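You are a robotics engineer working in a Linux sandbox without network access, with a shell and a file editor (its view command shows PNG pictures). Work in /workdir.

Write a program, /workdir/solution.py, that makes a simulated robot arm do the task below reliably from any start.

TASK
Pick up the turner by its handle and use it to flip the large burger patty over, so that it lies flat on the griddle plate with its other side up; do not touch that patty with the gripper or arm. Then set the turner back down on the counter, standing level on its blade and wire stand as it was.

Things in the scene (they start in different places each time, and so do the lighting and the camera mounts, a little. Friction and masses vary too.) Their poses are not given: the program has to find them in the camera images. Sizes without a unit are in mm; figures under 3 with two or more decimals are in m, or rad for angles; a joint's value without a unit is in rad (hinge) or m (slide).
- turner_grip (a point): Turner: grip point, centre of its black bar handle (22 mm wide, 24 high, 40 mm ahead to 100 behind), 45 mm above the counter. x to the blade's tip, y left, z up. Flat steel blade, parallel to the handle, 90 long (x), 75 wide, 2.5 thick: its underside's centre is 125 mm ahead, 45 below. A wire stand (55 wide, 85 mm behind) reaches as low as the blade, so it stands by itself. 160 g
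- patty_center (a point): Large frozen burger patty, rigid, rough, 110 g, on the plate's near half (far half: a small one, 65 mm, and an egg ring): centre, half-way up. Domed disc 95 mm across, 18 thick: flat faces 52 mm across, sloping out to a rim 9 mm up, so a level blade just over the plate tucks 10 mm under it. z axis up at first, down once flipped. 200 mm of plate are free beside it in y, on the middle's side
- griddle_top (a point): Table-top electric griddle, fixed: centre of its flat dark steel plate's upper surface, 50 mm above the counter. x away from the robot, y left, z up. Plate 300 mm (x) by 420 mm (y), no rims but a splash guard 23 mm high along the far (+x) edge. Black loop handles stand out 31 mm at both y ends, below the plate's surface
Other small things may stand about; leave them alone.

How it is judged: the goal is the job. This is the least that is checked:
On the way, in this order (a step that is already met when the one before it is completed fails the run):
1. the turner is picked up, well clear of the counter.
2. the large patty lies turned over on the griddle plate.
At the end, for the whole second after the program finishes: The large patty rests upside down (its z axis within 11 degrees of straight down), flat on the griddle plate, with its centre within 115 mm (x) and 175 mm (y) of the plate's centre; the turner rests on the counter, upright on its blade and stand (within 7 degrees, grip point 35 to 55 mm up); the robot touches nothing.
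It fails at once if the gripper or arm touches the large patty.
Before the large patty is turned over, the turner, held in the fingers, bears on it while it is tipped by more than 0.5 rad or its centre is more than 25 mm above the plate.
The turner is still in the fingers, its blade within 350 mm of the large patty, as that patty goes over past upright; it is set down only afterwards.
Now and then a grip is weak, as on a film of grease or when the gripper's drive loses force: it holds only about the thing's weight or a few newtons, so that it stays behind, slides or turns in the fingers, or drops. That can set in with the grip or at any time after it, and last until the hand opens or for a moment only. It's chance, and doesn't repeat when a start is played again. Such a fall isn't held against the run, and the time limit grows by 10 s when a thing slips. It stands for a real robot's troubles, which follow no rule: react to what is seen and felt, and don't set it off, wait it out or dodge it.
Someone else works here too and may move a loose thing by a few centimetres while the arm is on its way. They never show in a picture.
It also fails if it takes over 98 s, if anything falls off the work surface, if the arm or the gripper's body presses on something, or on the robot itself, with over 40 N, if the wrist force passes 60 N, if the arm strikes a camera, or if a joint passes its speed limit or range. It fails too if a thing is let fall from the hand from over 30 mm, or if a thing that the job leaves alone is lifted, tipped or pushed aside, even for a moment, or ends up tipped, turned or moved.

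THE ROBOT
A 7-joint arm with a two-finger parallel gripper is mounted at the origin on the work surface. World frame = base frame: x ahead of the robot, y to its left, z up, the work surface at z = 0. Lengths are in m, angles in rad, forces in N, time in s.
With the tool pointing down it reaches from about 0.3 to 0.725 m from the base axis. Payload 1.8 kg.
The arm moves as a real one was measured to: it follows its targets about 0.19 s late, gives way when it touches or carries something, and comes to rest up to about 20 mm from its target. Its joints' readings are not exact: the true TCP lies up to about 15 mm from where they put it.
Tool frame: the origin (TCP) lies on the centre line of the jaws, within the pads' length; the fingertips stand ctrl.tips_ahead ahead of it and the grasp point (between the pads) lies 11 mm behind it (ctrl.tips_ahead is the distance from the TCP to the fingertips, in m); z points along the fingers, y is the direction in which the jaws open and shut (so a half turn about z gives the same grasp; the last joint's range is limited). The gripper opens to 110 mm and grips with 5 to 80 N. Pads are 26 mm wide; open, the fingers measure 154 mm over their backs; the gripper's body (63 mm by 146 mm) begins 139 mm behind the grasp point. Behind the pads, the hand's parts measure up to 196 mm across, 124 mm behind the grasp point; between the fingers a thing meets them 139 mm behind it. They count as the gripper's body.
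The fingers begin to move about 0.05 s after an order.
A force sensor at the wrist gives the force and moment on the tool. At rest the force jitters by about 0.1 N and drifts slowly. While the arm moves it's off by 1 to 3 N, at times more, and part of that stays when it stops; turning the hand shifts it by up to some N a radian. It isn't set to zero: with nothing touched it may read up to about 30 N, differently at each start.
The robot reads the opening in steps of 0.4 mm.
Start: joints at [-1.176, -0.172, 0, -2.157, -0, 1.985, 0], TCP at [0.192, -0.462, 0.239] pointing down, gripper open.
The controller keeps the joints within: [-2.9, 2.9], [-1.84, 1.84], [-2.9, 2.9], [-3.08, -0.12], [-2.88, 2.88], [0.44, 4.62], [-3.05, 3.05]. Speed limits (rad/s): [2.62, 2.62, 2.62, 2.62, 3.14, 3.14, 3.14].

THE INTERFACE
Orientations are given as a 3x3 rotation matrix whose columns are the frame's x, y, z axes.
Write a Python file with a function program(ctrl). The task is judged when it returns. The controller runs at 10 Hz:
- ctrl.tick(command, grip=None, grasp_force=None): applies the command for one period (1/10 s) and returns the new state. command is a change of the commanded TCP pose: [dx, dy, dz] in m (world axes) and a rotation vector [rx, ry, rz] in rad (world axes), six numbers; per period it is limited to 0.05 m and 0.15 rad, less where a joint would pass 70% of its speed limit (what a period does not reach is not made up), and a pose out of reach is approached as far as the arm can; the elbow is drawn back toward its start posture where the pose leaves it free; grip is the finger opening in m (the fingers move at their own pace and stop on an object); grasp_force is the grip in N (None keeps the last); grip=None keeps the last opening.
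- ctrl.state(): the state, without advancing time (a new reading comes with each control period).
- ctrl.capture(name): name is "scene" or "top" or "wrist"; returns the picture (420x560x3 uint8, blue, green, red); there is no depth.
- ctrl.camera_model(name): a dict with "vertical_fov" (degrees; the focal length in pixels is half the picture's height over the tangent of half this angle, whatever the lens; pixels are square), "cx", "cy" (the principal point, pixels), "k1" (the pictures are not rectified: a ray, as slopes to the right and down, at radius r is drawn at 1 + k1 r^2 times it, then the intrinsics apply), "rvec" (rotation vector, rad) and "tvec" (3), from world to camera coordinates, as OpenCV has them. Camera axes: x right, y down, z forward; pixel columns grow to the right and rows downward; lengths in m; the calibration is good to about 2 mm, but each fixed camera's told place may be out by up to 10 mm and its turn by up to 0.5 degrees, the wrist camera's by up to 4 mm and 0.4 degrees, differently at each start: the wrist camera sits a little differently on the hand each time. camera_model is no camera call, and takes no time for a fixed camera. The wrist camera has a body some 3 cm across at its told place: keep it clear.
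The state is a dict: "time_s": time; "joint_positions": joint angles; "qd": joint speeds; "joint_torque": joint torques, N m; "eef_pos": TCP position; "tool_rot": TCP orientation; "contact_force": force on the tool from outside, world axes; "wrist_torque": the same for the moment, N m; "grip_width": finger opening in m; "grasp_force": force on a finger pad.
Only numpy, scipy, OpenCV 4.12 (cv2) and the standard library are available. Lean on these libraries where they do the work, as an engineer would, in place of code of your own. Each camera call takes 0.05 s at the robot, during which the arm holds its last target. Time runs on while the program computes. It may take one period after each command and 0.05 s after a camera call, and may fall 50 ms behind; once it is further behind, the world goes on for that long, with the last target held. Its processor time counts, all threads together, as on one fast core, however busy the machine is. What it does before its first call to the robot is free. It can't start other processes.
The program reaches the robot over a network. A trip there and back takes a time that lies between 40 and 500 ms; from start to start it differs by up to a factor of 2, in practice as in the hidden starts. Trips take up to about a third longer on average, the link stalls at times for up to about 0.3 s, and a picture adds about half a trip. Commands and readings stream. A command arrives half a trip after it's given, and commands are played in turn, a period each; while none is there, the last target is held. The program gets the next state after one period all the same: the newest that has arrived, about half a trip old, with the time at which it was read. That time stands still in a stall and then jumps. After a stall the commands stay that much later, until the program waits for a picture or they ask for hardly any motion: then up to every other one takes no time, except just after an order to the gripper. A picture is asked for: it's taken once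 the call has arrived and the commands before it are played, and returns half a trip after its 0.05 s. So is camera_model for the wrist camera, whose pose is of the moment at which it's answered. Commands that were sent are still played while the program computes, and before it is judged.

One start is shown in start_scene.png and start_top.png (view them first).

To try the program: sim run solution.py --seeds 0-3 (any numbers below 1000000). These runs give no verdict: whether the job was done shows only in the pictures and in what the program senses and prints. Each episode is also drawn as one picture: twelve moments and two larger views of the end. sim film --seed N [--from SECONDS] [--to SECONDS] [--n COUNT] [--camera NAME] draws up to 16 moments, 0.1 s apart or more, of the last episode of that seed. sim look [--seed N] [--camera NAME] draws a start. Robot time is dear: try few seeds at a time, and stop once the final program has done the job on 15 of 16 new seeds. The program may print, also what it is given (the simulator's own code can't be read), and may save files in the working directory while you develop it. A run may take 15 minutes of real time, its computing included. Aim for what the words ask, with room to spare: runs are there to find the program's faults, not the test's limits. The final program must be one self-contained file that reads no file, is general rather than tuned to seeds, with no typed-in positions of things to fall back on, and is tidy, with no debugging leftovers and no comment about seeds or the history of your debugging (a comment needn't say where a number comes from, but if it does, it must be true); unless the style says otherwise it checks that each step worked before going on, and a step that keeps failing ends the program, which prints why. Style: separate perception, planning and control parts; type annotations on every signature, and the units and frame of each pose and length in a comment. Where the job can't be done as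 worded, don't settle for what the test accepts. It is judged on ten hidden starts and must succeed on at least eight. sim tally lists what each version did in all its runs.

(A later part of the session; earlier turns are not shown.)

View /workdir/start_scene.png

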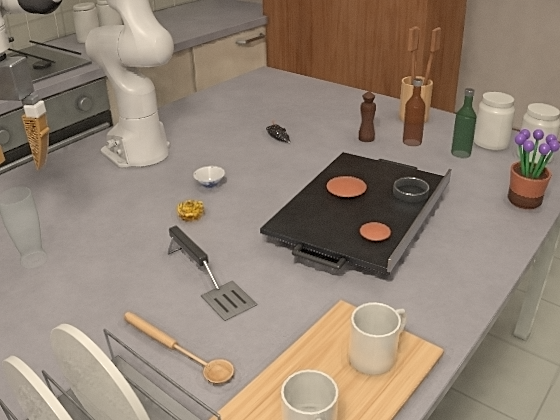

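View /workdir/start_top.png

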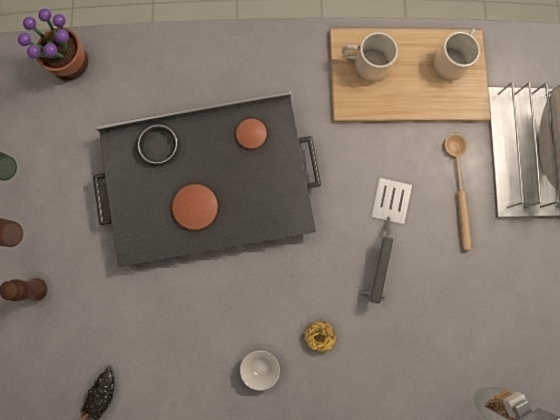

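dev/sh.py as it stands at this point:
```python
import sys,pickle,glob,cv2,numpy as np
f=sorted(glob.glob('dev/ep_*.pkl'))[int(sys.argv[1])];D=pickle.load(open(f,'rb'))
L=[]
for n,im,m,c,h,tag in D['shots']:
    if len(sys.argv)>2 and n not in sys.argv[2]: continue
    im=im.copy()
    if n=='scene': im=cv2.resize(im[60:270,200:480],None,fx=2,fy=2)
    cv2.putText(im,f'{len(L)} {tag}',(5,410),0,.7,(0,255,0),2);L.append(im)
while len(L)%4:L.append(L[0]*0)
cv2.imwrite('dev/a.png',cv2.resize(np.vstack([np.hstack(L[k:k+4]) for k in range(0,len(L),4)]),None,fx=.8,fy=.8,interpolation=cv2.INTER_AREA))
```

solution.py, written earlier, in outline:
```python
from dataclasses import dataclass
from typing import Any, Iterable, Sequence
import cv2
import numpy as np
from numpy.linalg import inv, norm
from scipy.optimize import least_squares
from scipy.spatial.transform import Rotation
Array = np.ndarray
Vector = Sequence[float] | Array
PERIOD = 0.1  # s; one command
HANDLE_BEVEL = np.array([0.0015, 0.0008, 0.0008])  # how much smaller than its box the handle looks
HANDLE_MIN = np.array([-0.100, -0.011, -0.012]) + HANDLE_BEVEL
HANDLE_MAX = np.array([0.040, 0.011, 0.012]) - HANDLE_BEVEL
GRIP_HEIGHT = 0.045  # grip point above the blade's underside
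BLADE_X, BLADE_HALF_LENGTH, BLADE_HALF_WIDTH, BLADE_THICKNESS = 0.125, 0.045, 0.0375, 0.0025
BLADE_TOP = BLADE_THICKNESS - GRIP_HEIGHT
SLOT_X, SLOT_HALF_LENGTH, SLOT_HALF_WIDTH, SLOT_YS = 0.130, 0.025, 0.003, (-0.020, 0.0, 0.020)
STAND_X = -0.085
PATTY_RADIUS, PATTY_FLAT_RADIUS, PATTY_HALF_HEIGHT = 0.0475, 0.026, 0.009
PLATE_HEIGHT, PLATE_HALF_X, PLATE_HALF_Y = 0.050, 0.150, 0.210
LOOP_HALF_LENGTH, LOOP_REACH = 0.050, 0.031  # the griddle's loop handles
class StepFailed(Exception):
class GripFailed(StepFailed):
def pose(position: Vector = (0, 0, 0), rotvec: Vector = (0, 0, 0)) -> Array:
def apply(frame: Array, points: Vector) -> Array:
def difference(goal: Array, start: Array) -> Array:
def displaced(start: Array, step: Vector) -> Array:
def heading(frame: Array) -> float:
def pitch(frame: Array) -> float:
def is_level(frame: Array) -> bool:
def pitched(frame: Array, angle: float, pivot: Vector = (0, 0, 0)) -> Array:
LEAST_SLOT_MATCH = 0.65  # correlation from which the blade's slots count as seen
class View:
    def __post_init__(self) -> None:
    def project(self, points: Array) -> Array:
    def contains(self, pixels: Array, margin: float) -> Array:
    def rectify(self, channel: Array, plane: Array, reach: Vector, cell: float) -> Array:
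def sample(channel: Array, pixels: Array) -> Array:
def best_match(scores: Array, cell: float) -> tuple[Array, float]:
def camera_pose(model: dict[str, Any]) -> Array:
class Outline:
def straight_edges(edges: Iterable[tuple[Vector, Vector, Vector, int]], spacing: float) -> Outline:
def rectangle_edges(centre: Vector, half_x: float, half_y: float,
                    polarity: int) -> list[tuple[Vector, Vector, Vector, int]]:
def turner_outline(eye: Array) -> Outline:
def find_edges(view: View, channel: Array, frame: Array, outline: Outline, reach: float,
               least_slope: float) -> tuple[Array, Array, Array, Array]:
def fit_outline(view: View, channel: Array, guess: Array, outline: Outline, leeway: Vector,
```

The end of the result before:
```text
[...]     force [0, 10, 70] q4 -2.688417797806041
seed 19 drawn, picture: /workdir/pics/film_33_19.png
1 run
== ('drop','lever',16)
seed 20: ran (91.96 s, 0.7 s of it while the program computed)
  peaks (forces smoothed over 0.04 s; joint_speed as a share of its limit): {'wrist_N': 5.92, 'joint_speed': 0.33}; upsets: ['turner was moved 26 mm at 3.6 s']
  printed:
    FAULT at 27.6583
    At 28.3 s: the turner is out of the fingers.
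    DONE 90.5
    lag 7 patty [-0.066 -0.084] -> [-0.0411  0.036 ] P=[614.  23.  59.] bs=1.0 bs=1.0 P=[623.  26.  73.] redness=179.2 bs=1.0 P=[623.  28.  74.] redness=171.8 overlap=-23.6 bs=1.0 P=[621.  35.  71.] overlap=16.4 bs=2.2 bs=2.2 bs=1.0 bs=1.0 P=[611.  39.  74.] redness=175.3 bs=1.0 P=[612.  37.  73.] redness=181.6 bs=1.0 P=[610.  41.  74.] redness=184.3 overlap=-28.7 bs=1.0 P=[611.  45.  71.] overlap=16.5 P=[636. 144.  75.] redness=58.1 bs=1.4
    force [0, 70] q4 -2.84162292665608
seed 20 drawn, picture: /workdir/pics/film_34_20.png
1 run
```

```bash
cd /workdir; sim film --seed 20 --from 27 --to 57 --n 16 --camera scene; python3 dev/sh.py -1 wrist,top
```

View /workdir/dev/a.png

```text
picture: /workdir/pics/part_0_20.png
```

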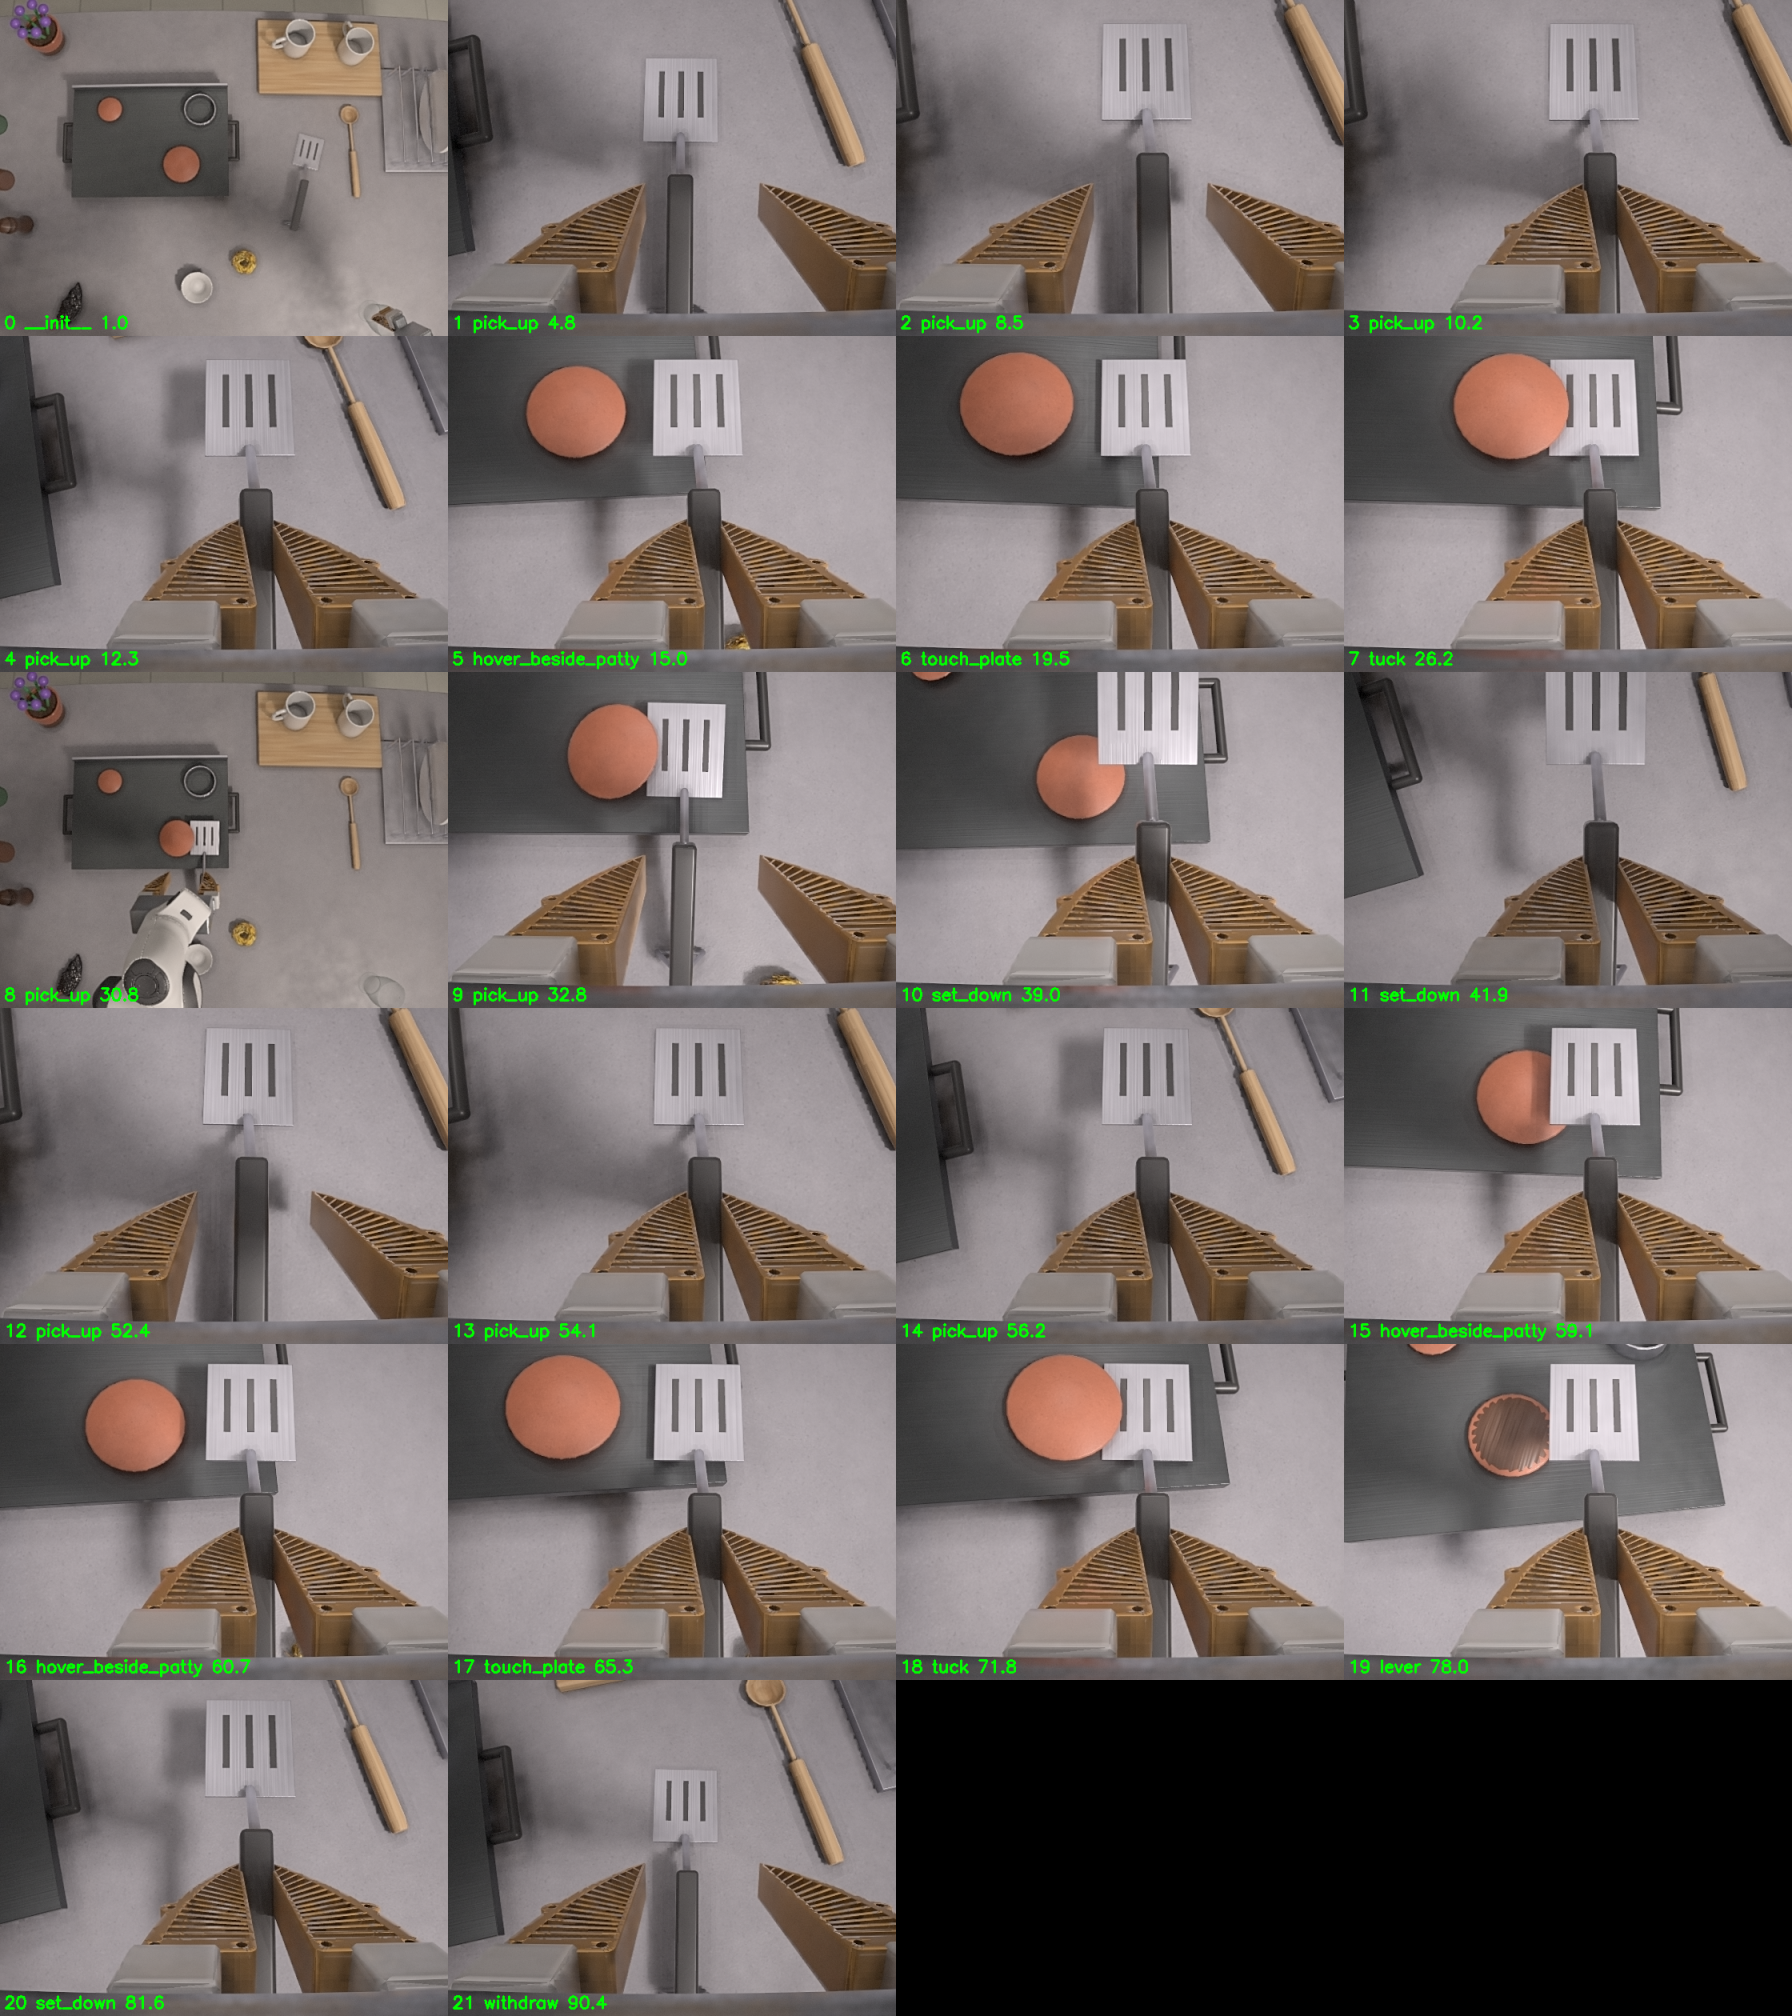

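```bash
cd /workdir; cat > dev/swivel.py <<'E'

_rise=Job.rise;_once=[1]
def rise(self,extra=0):
    if _once and self.robot.gripping:
        _once.pop();r=self.robot;g=r.goal;r.open()
        r.travel(pitched(self.home,-DELTA)@inv(self.home)@g,.1);r.rest();r.squeeze(70.)
        r.travel(displaced(r.goal,(0,0,.12)),.15);r.travel(displaced(g,(0,0,.12)),.15);print('swivelled',r.time)
    _rise(self,extra)
Job.rise=rise
E
for a in "21 0.5" "22 -0.4"; do set -- $a; (cat solution.py dev/hook.py; echo "DELTA=$2"; cat dev/swivel.py) > dev/f.py; sim run dev/f.py --seeds $1; done
cat > dev/t4.py <<'E'
import sys,pickle,glob; sys.path.insert(0,'.')
from solution import *
np.set_printoptions(precision=2,suppress=True,linewidth=190)
for f in sorted(glob.glob('dev/ep_*.pkl'))[2:]:
    D=pickle.load(open(f,'rb'));o=[]
    for n,im,m,c,h,tag in D['shots']:
        if n!='wrist' or h[1,3]<-.19: continue
        v=View(im,m,c)
        try:p=find_patty(v,np.array([.63,h[1,3],.072]),.2,.01)
        except StepFailed: o.append('x');continue
        r=v.rectify(v.meat,pose(p),(.026,.026),.002)
        o.append('%d/%d'%tuple(np.percentile(r,[50,80])*1e3))
    n,im,m,c,h,tag=D['shots'][-1];g=h@inv(grasp_pose(np.eye(4)));T=find_resting_turner(View(im,m,c),pose((*g[:2,3],.055),(0,0,heading(g))),True)
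    print('tilt %.3f'%np.arccos(T[2,2]),*o)
E
python3 dev/t4.py; sim film --seed 13 --from 15 --to 24 --n 4 --camera top;  sim film --seed 13 --from 15 --to 24 --n 4 --camera scene
```

```text
seed 21: ran (76.72 s, 0.56 s of it while the program computed)
  peaks (forces smoothed over 0.04 s; joint_speed as a share of its limit): {'wrist_N': 6.2, 'joint_speed': 0.68}
  printed:
    swivelled 15.65
    At 16.9 s: the turner has moved in the fingers.
    DONE 75.2
    lag 6 patty [-0.06   0.096] -> [-0.0527 -0.0182] P=[672. 244.  59.] bs=inf bs=inf find_slipped_turner=0.48 bs=0.0 bs=0.0 bs=1.4 P=[669. 236.  74.] redness=172.2 bs=1.4 P=[667. 238.  72.] redness=167.0 overlap=-20.6 bs=2.2 P=[665. 232.  75.] overlap=19.3 P=[661. 130.  76.] redness=59.6 bs=2.2
    force [0, 25, 70] q4 -2.6055742114272737
seed 21 drawn, picture: /workdir/pics/film_35_21.png
1 run
seed 22: ran (75.26 s, 0.53 s of it while the program computed)
  peaks (forces smoothed over 0.04 s; joint_speed as a share of its limit): {'wrist_N': 3.72, 'joint_speed': 0.31}
  printed:
    swivelled 16.2667
    At 17.5 s: the turner has moved in the fingers.
    DONE 73.7
    lag 6 patty [-0.063  0.099] -> [-0.0469 -0.0113] P=[613. 187.  59.] bs=inf bs=inf find_slipped_turner=-0.36 bs=0.0 bs=0.0 bs=0.0 P=[621. 190.  72.] redness=148.9 bs=0.0 P=[619. 194.  69.] redness=148.5 overlap=-20.3 bs=1.0 P=[618. 184.  68.] overlap=14.8 P=[635.  78.  73.] redness=58.8 bs=0.0
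    force [0, 70] q4 -2.72652030741067
seed 22 drawn, picture: /workdir/pics/film_36_22.png
1 run
tilt 0.021 188/191 193/195 199/201 82/84
tilt 0.013 196/202 193/199 198/201 66/68
tilt 0.015 164/170 161/166 165/169 69/71
tilt 0.005 171/174 184/188 191/196 76/78
tilt 0.008 175/177 173/176 175/177 78/88
tilt 0.012 159/164 157/163 173/178 79/88
tilt 0.006 213/216 214/218 216/220 93/96
tilt 0.018 164/172 142/148 172/181 58/62
tilt 0.010 161/165 164/168 168/171 49/54
tilt 0.012 160/164 156/161 157/161 84/87
tilt 0.024 169/172 175/178 175/178 176/180 176/180 178/182 48/52
tilt 0.017 199/203 200/205 199/203 201/206 200/205 200/204 200/204 62/71
tilt 0.010 176/179 181/184 188/190 71/81
tilt 0.012 192/196 193/196 199/201 205/208 88/92
tilt 0.014 212/215 216/219 216/219 71/74 x x x x x
tilt 0.010 172/175 172/176 160/176 176/180 180/184 187/189 67/76
tilt 0.012 175/178 175/177 x 176/181 175/178 175/177 176/179 82/86
tilt 0.017 179/184 171/179 194/200 x 174/188 175/188 181/187 184/190 196/203 58/64
tilt 0.022 172/175 167/171 169/173 59/62
tilt 0.018 148/153 148/153 152/158 58/61
picture: /workdir/pics/part_1_13.png
picture: /workdir/pics/part_2_13.png
```

View /workdir/pics/part_1_13.png

View /workdir/pics/part_2_13.png

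```bash
cd /workdir; cat > dev/t5.py <<'E'
import sys,pickle,glob; sys.path.insert(0,'.')
from solution import *
np.set_printoptions(precision=3,suppress=True,linewidth=190)
# vertical cut through the left part of the counter, and joint speed peaks
rows=[]
for f in sorted(glob.glob('dev/start_*.pkl')):
    D=pickle.load(open(f,'rb')); im,m=D['top']; v=View(im,m,camera_pose(m))
    X,Y=np.meshgrid(np.arange(.7,.35,-.002),np.arange(.65,.3,-.002),indexing='ij')
    r=cv2.remap(im,v.project(np.stack([X,Y,X*0],-1)).astype(np.float32),None,1);r[::25,:]=(0,255,0);r[:,::25]=(0,255,0);rows.append(r)
cv2.imwrite('dev/a.png',cv2.resize(np.vstack([np.hstack(rows[:6]),np.hstack(rows[6:])]),None,fx=1.5,fy=1.5))
for f in sorted(glob.glob('dev/ep_*.pkl'))[2:]:
    D=pickle.load(open(f,'rb'));Q=np.array([s['qd'] for _,_,s in D['log']]);k=np.unravel_index(np.abs(Q).argmax(),Q.shape);P=np.array([s['joint_positions'] for _,_,s in D['log']])
    print(D['log'][k[0]][0],round(D['log'][k[0]][2]['time_s'],1),k[1],Q[k].round(2),P.min(0),P.max(0),max(s['eef_pos'][1] for _,_,s in D['log']).round(3))
E
python3 dev/t5.py
```

View /workdir/dev/a.png

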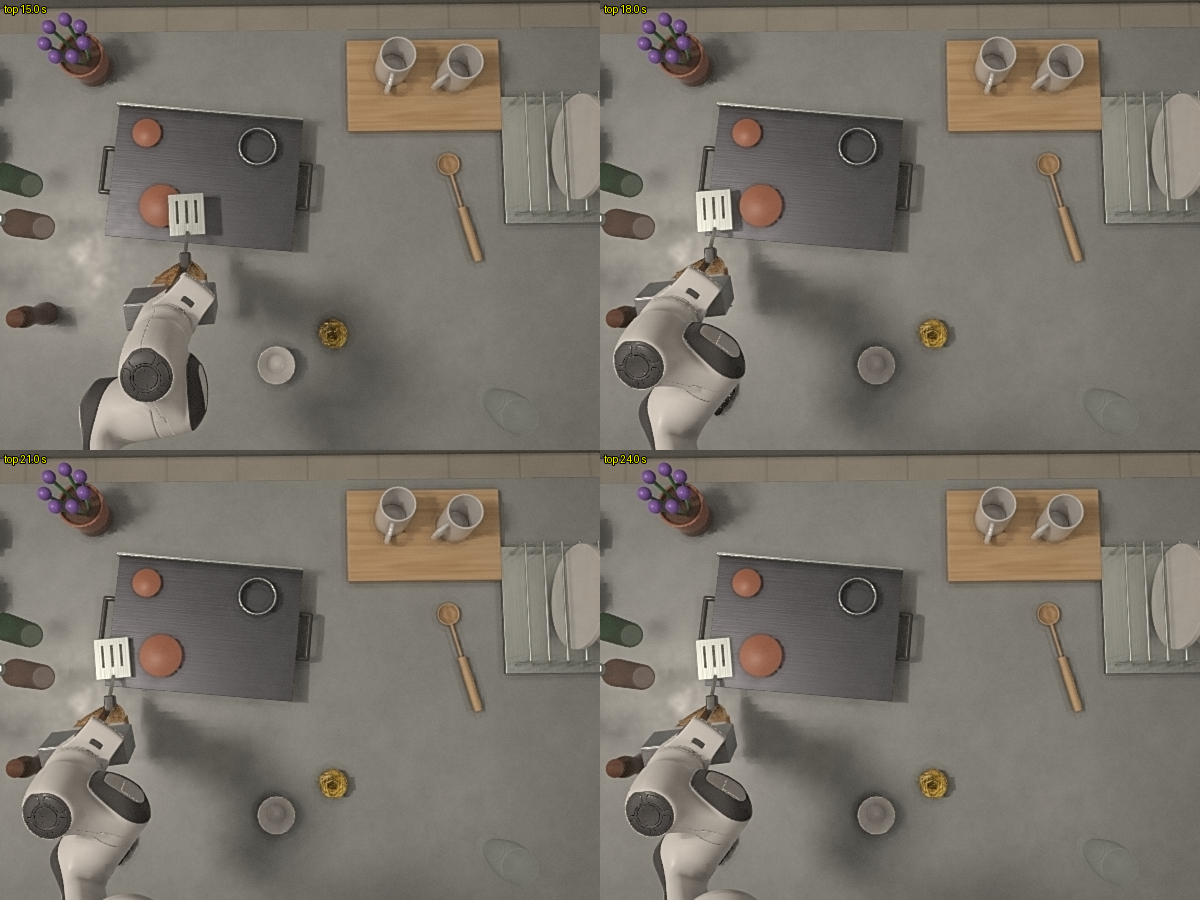

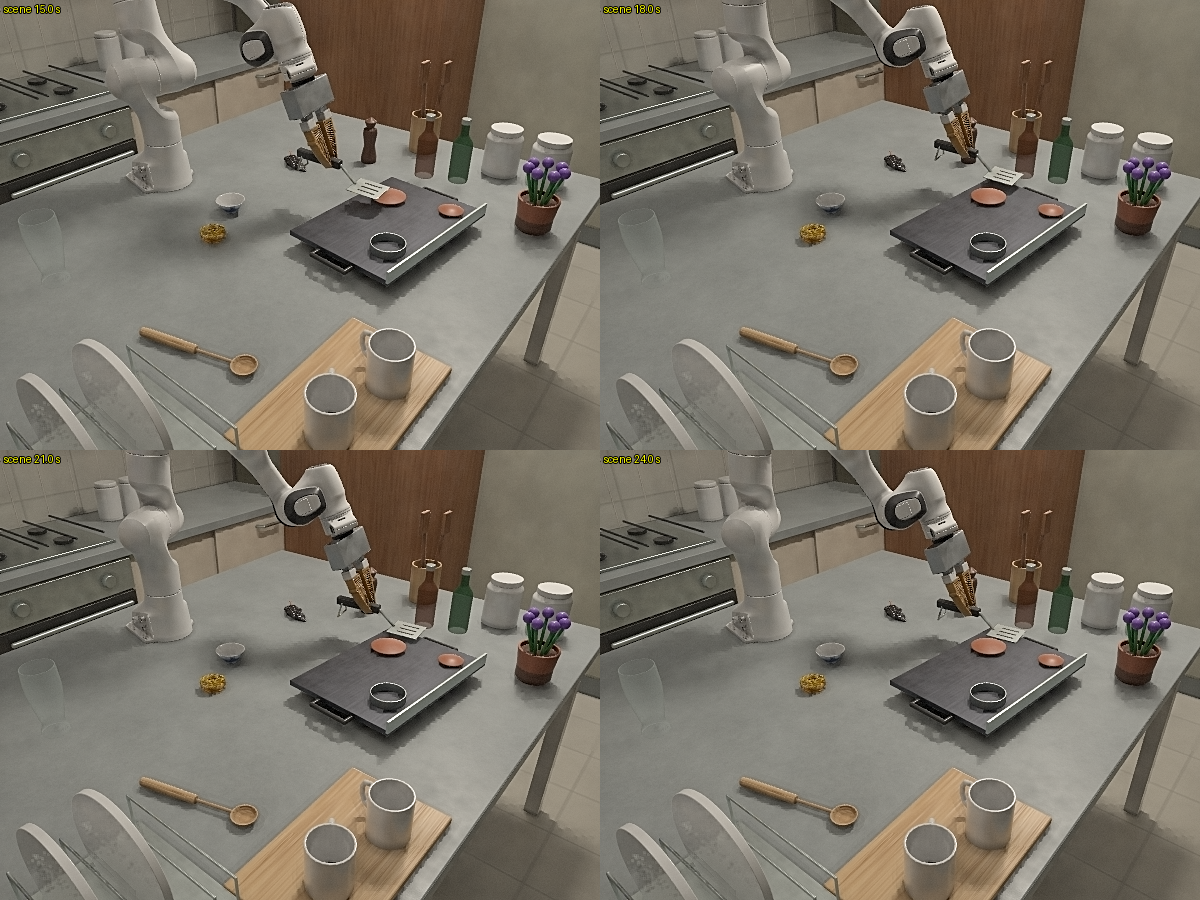

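```text
flip 13.0 6 0.71 [-1.176 -0.348 -0.474 -2.724 -0.624  1.985 -0.684] [ 0.291  0.189  0.619 -2.164  0.545  3.084  0.934] 0.198
flip 14.0 6 0.77 [-1.176 -0.381 -0.667 -2.696 -0.445  1.985 -1.305] [ 0.359  0.188  0.754 -2.164  0.853  2.943  0.876] 0.251
flip 15.4 6 1.08 [-1.176 -0.317 -0.805 -2.616 -0.649  1.985 -1.503] [ 0.636  0.35   0.827 -2.109  0.739  2.858  1.186] 0.347
flip 14.8 6 1.24 [-1.176 -0.302 -0.537 -2.685 -0.677  1.985 -1.22 ] [ 0.289  0.298  0.631 -2.164  0.725  2.907  0.959] 0.189
advance 14.0 6 0.73 [-1.176 -0.342 -0.629 -2.685 -0.167  1.985 -1.494] [ 0.405  0.183  0.66  -2.164  0.824  2.974  0.477] 0.264
advance 3.9 6 -0.71 [-1.176 -0.418 -0.583 -2.802 -0.26   1.985 -1.174] [ 0.121  0.175  0.41  -2.164  0.813  3.022  0.454] 0.138
advance 14.4 6 1.41 [-1.176 -0.356 -0.782 -2.734 -0.534  1.985 -1.597] [ 0.17   0.238  0.625 -2.164  0.84   2.993  0.732] 0.114
advance 38.2 6 -0.92 [-1.176 -0.548 -0.751 -2.835 -0.444  1.985 -1.336] [ 0.139  0.221  0.694 -2.164  0.841  3.     0.736] 0.151
advance 37.5 4 0.8 [-1.176 -0.441 -0.531 -2.811 -0.546  1.985 -0.813] [ 0.247  0.16   0.485 -2.164  0.656  3.062  0.923] 0.192
advance 15.2 6 0.79 [-1.176 -0.341 -0.692 -2.67  -0.433  1.985 -1.324] [ 0.607  0.25   0.777 -2.164  0.763  2.912  0.902] 0.343
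advance 56.2 4 0.74 [-1.176 -0.334 -0.49  -2.707 -0.228  1.985 -1.116] [ 0.36   0.15   0.385 -2.164  0.827  3.009  0.327] 0.198
advance 33.0 6 -1.44 [-1.176 -0.457 -0.83  -2.768 -0.566  1.985 -1.564] [ 0.244  0.302  0.745 -2.156  0.764  2.914  0.911] 0.167
pick_up 4.0 6 -0.77 [-1.176 -0.329 -0.506 -2.663 -0.082  1.985 -1.348] [-0.003  0.264  0.323 -2.164  0.765  2.997  0.028] 0.068
pick_up 3.5 5 0.69 [-1.176 -0.391 -0.442 -2.749 -0.424  1.985 -0.782] [ 0.134  0.187  0.453 -2.164  0.588  3.033  0.633] 0.142
set_down 55.2 6 -1.03 [-1.176 -0.358 -0.639 -2.668 -0.573  1.985 -1.159] [ 0.504  0.284  0.718 -2.164  0.643  3.069  1.194] 0.286
pick_up 37.4 4 1.04 [-1.176 -0.35  -0.522 -2.72  -0.085  1.985 -1.361] [ 0.001  0.345  0.322 -1.984  0.764  3.069  0.03 ] 0.072
pick_up 49.4 6 -1.1 [-1.176 -0.381 -0.873 -2.688 -0.665  1.985 -1.53 ] [ 0.617  0.371  0.926 -1.899  0.791  2.885  1.184] 0.324
pick_up 49.8 4 1.04 [-1.176 -0.463 -0.428 -2.842 -0.311  1.985 -0.757] [ 0.063  0.273  0.342 -2.107  0.586  3.085  0.596] 0.111
pick_up 15.8 4 -2.13 [-1.176 -0.321 -0.61  -2.606 -0.516  1.985 -2.645] [ 0.661  0.209  0.638 -2.164  2.135  2.961  1.157] 0.352
pick_up 12.9 6 0.97 [-1.176 -0.408 -0.798 -2.727 -0.472  1.985 -1.548] [ 0.445  0.419  0.714 -1.82   0.757  2.946  0.918] 0.291
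```

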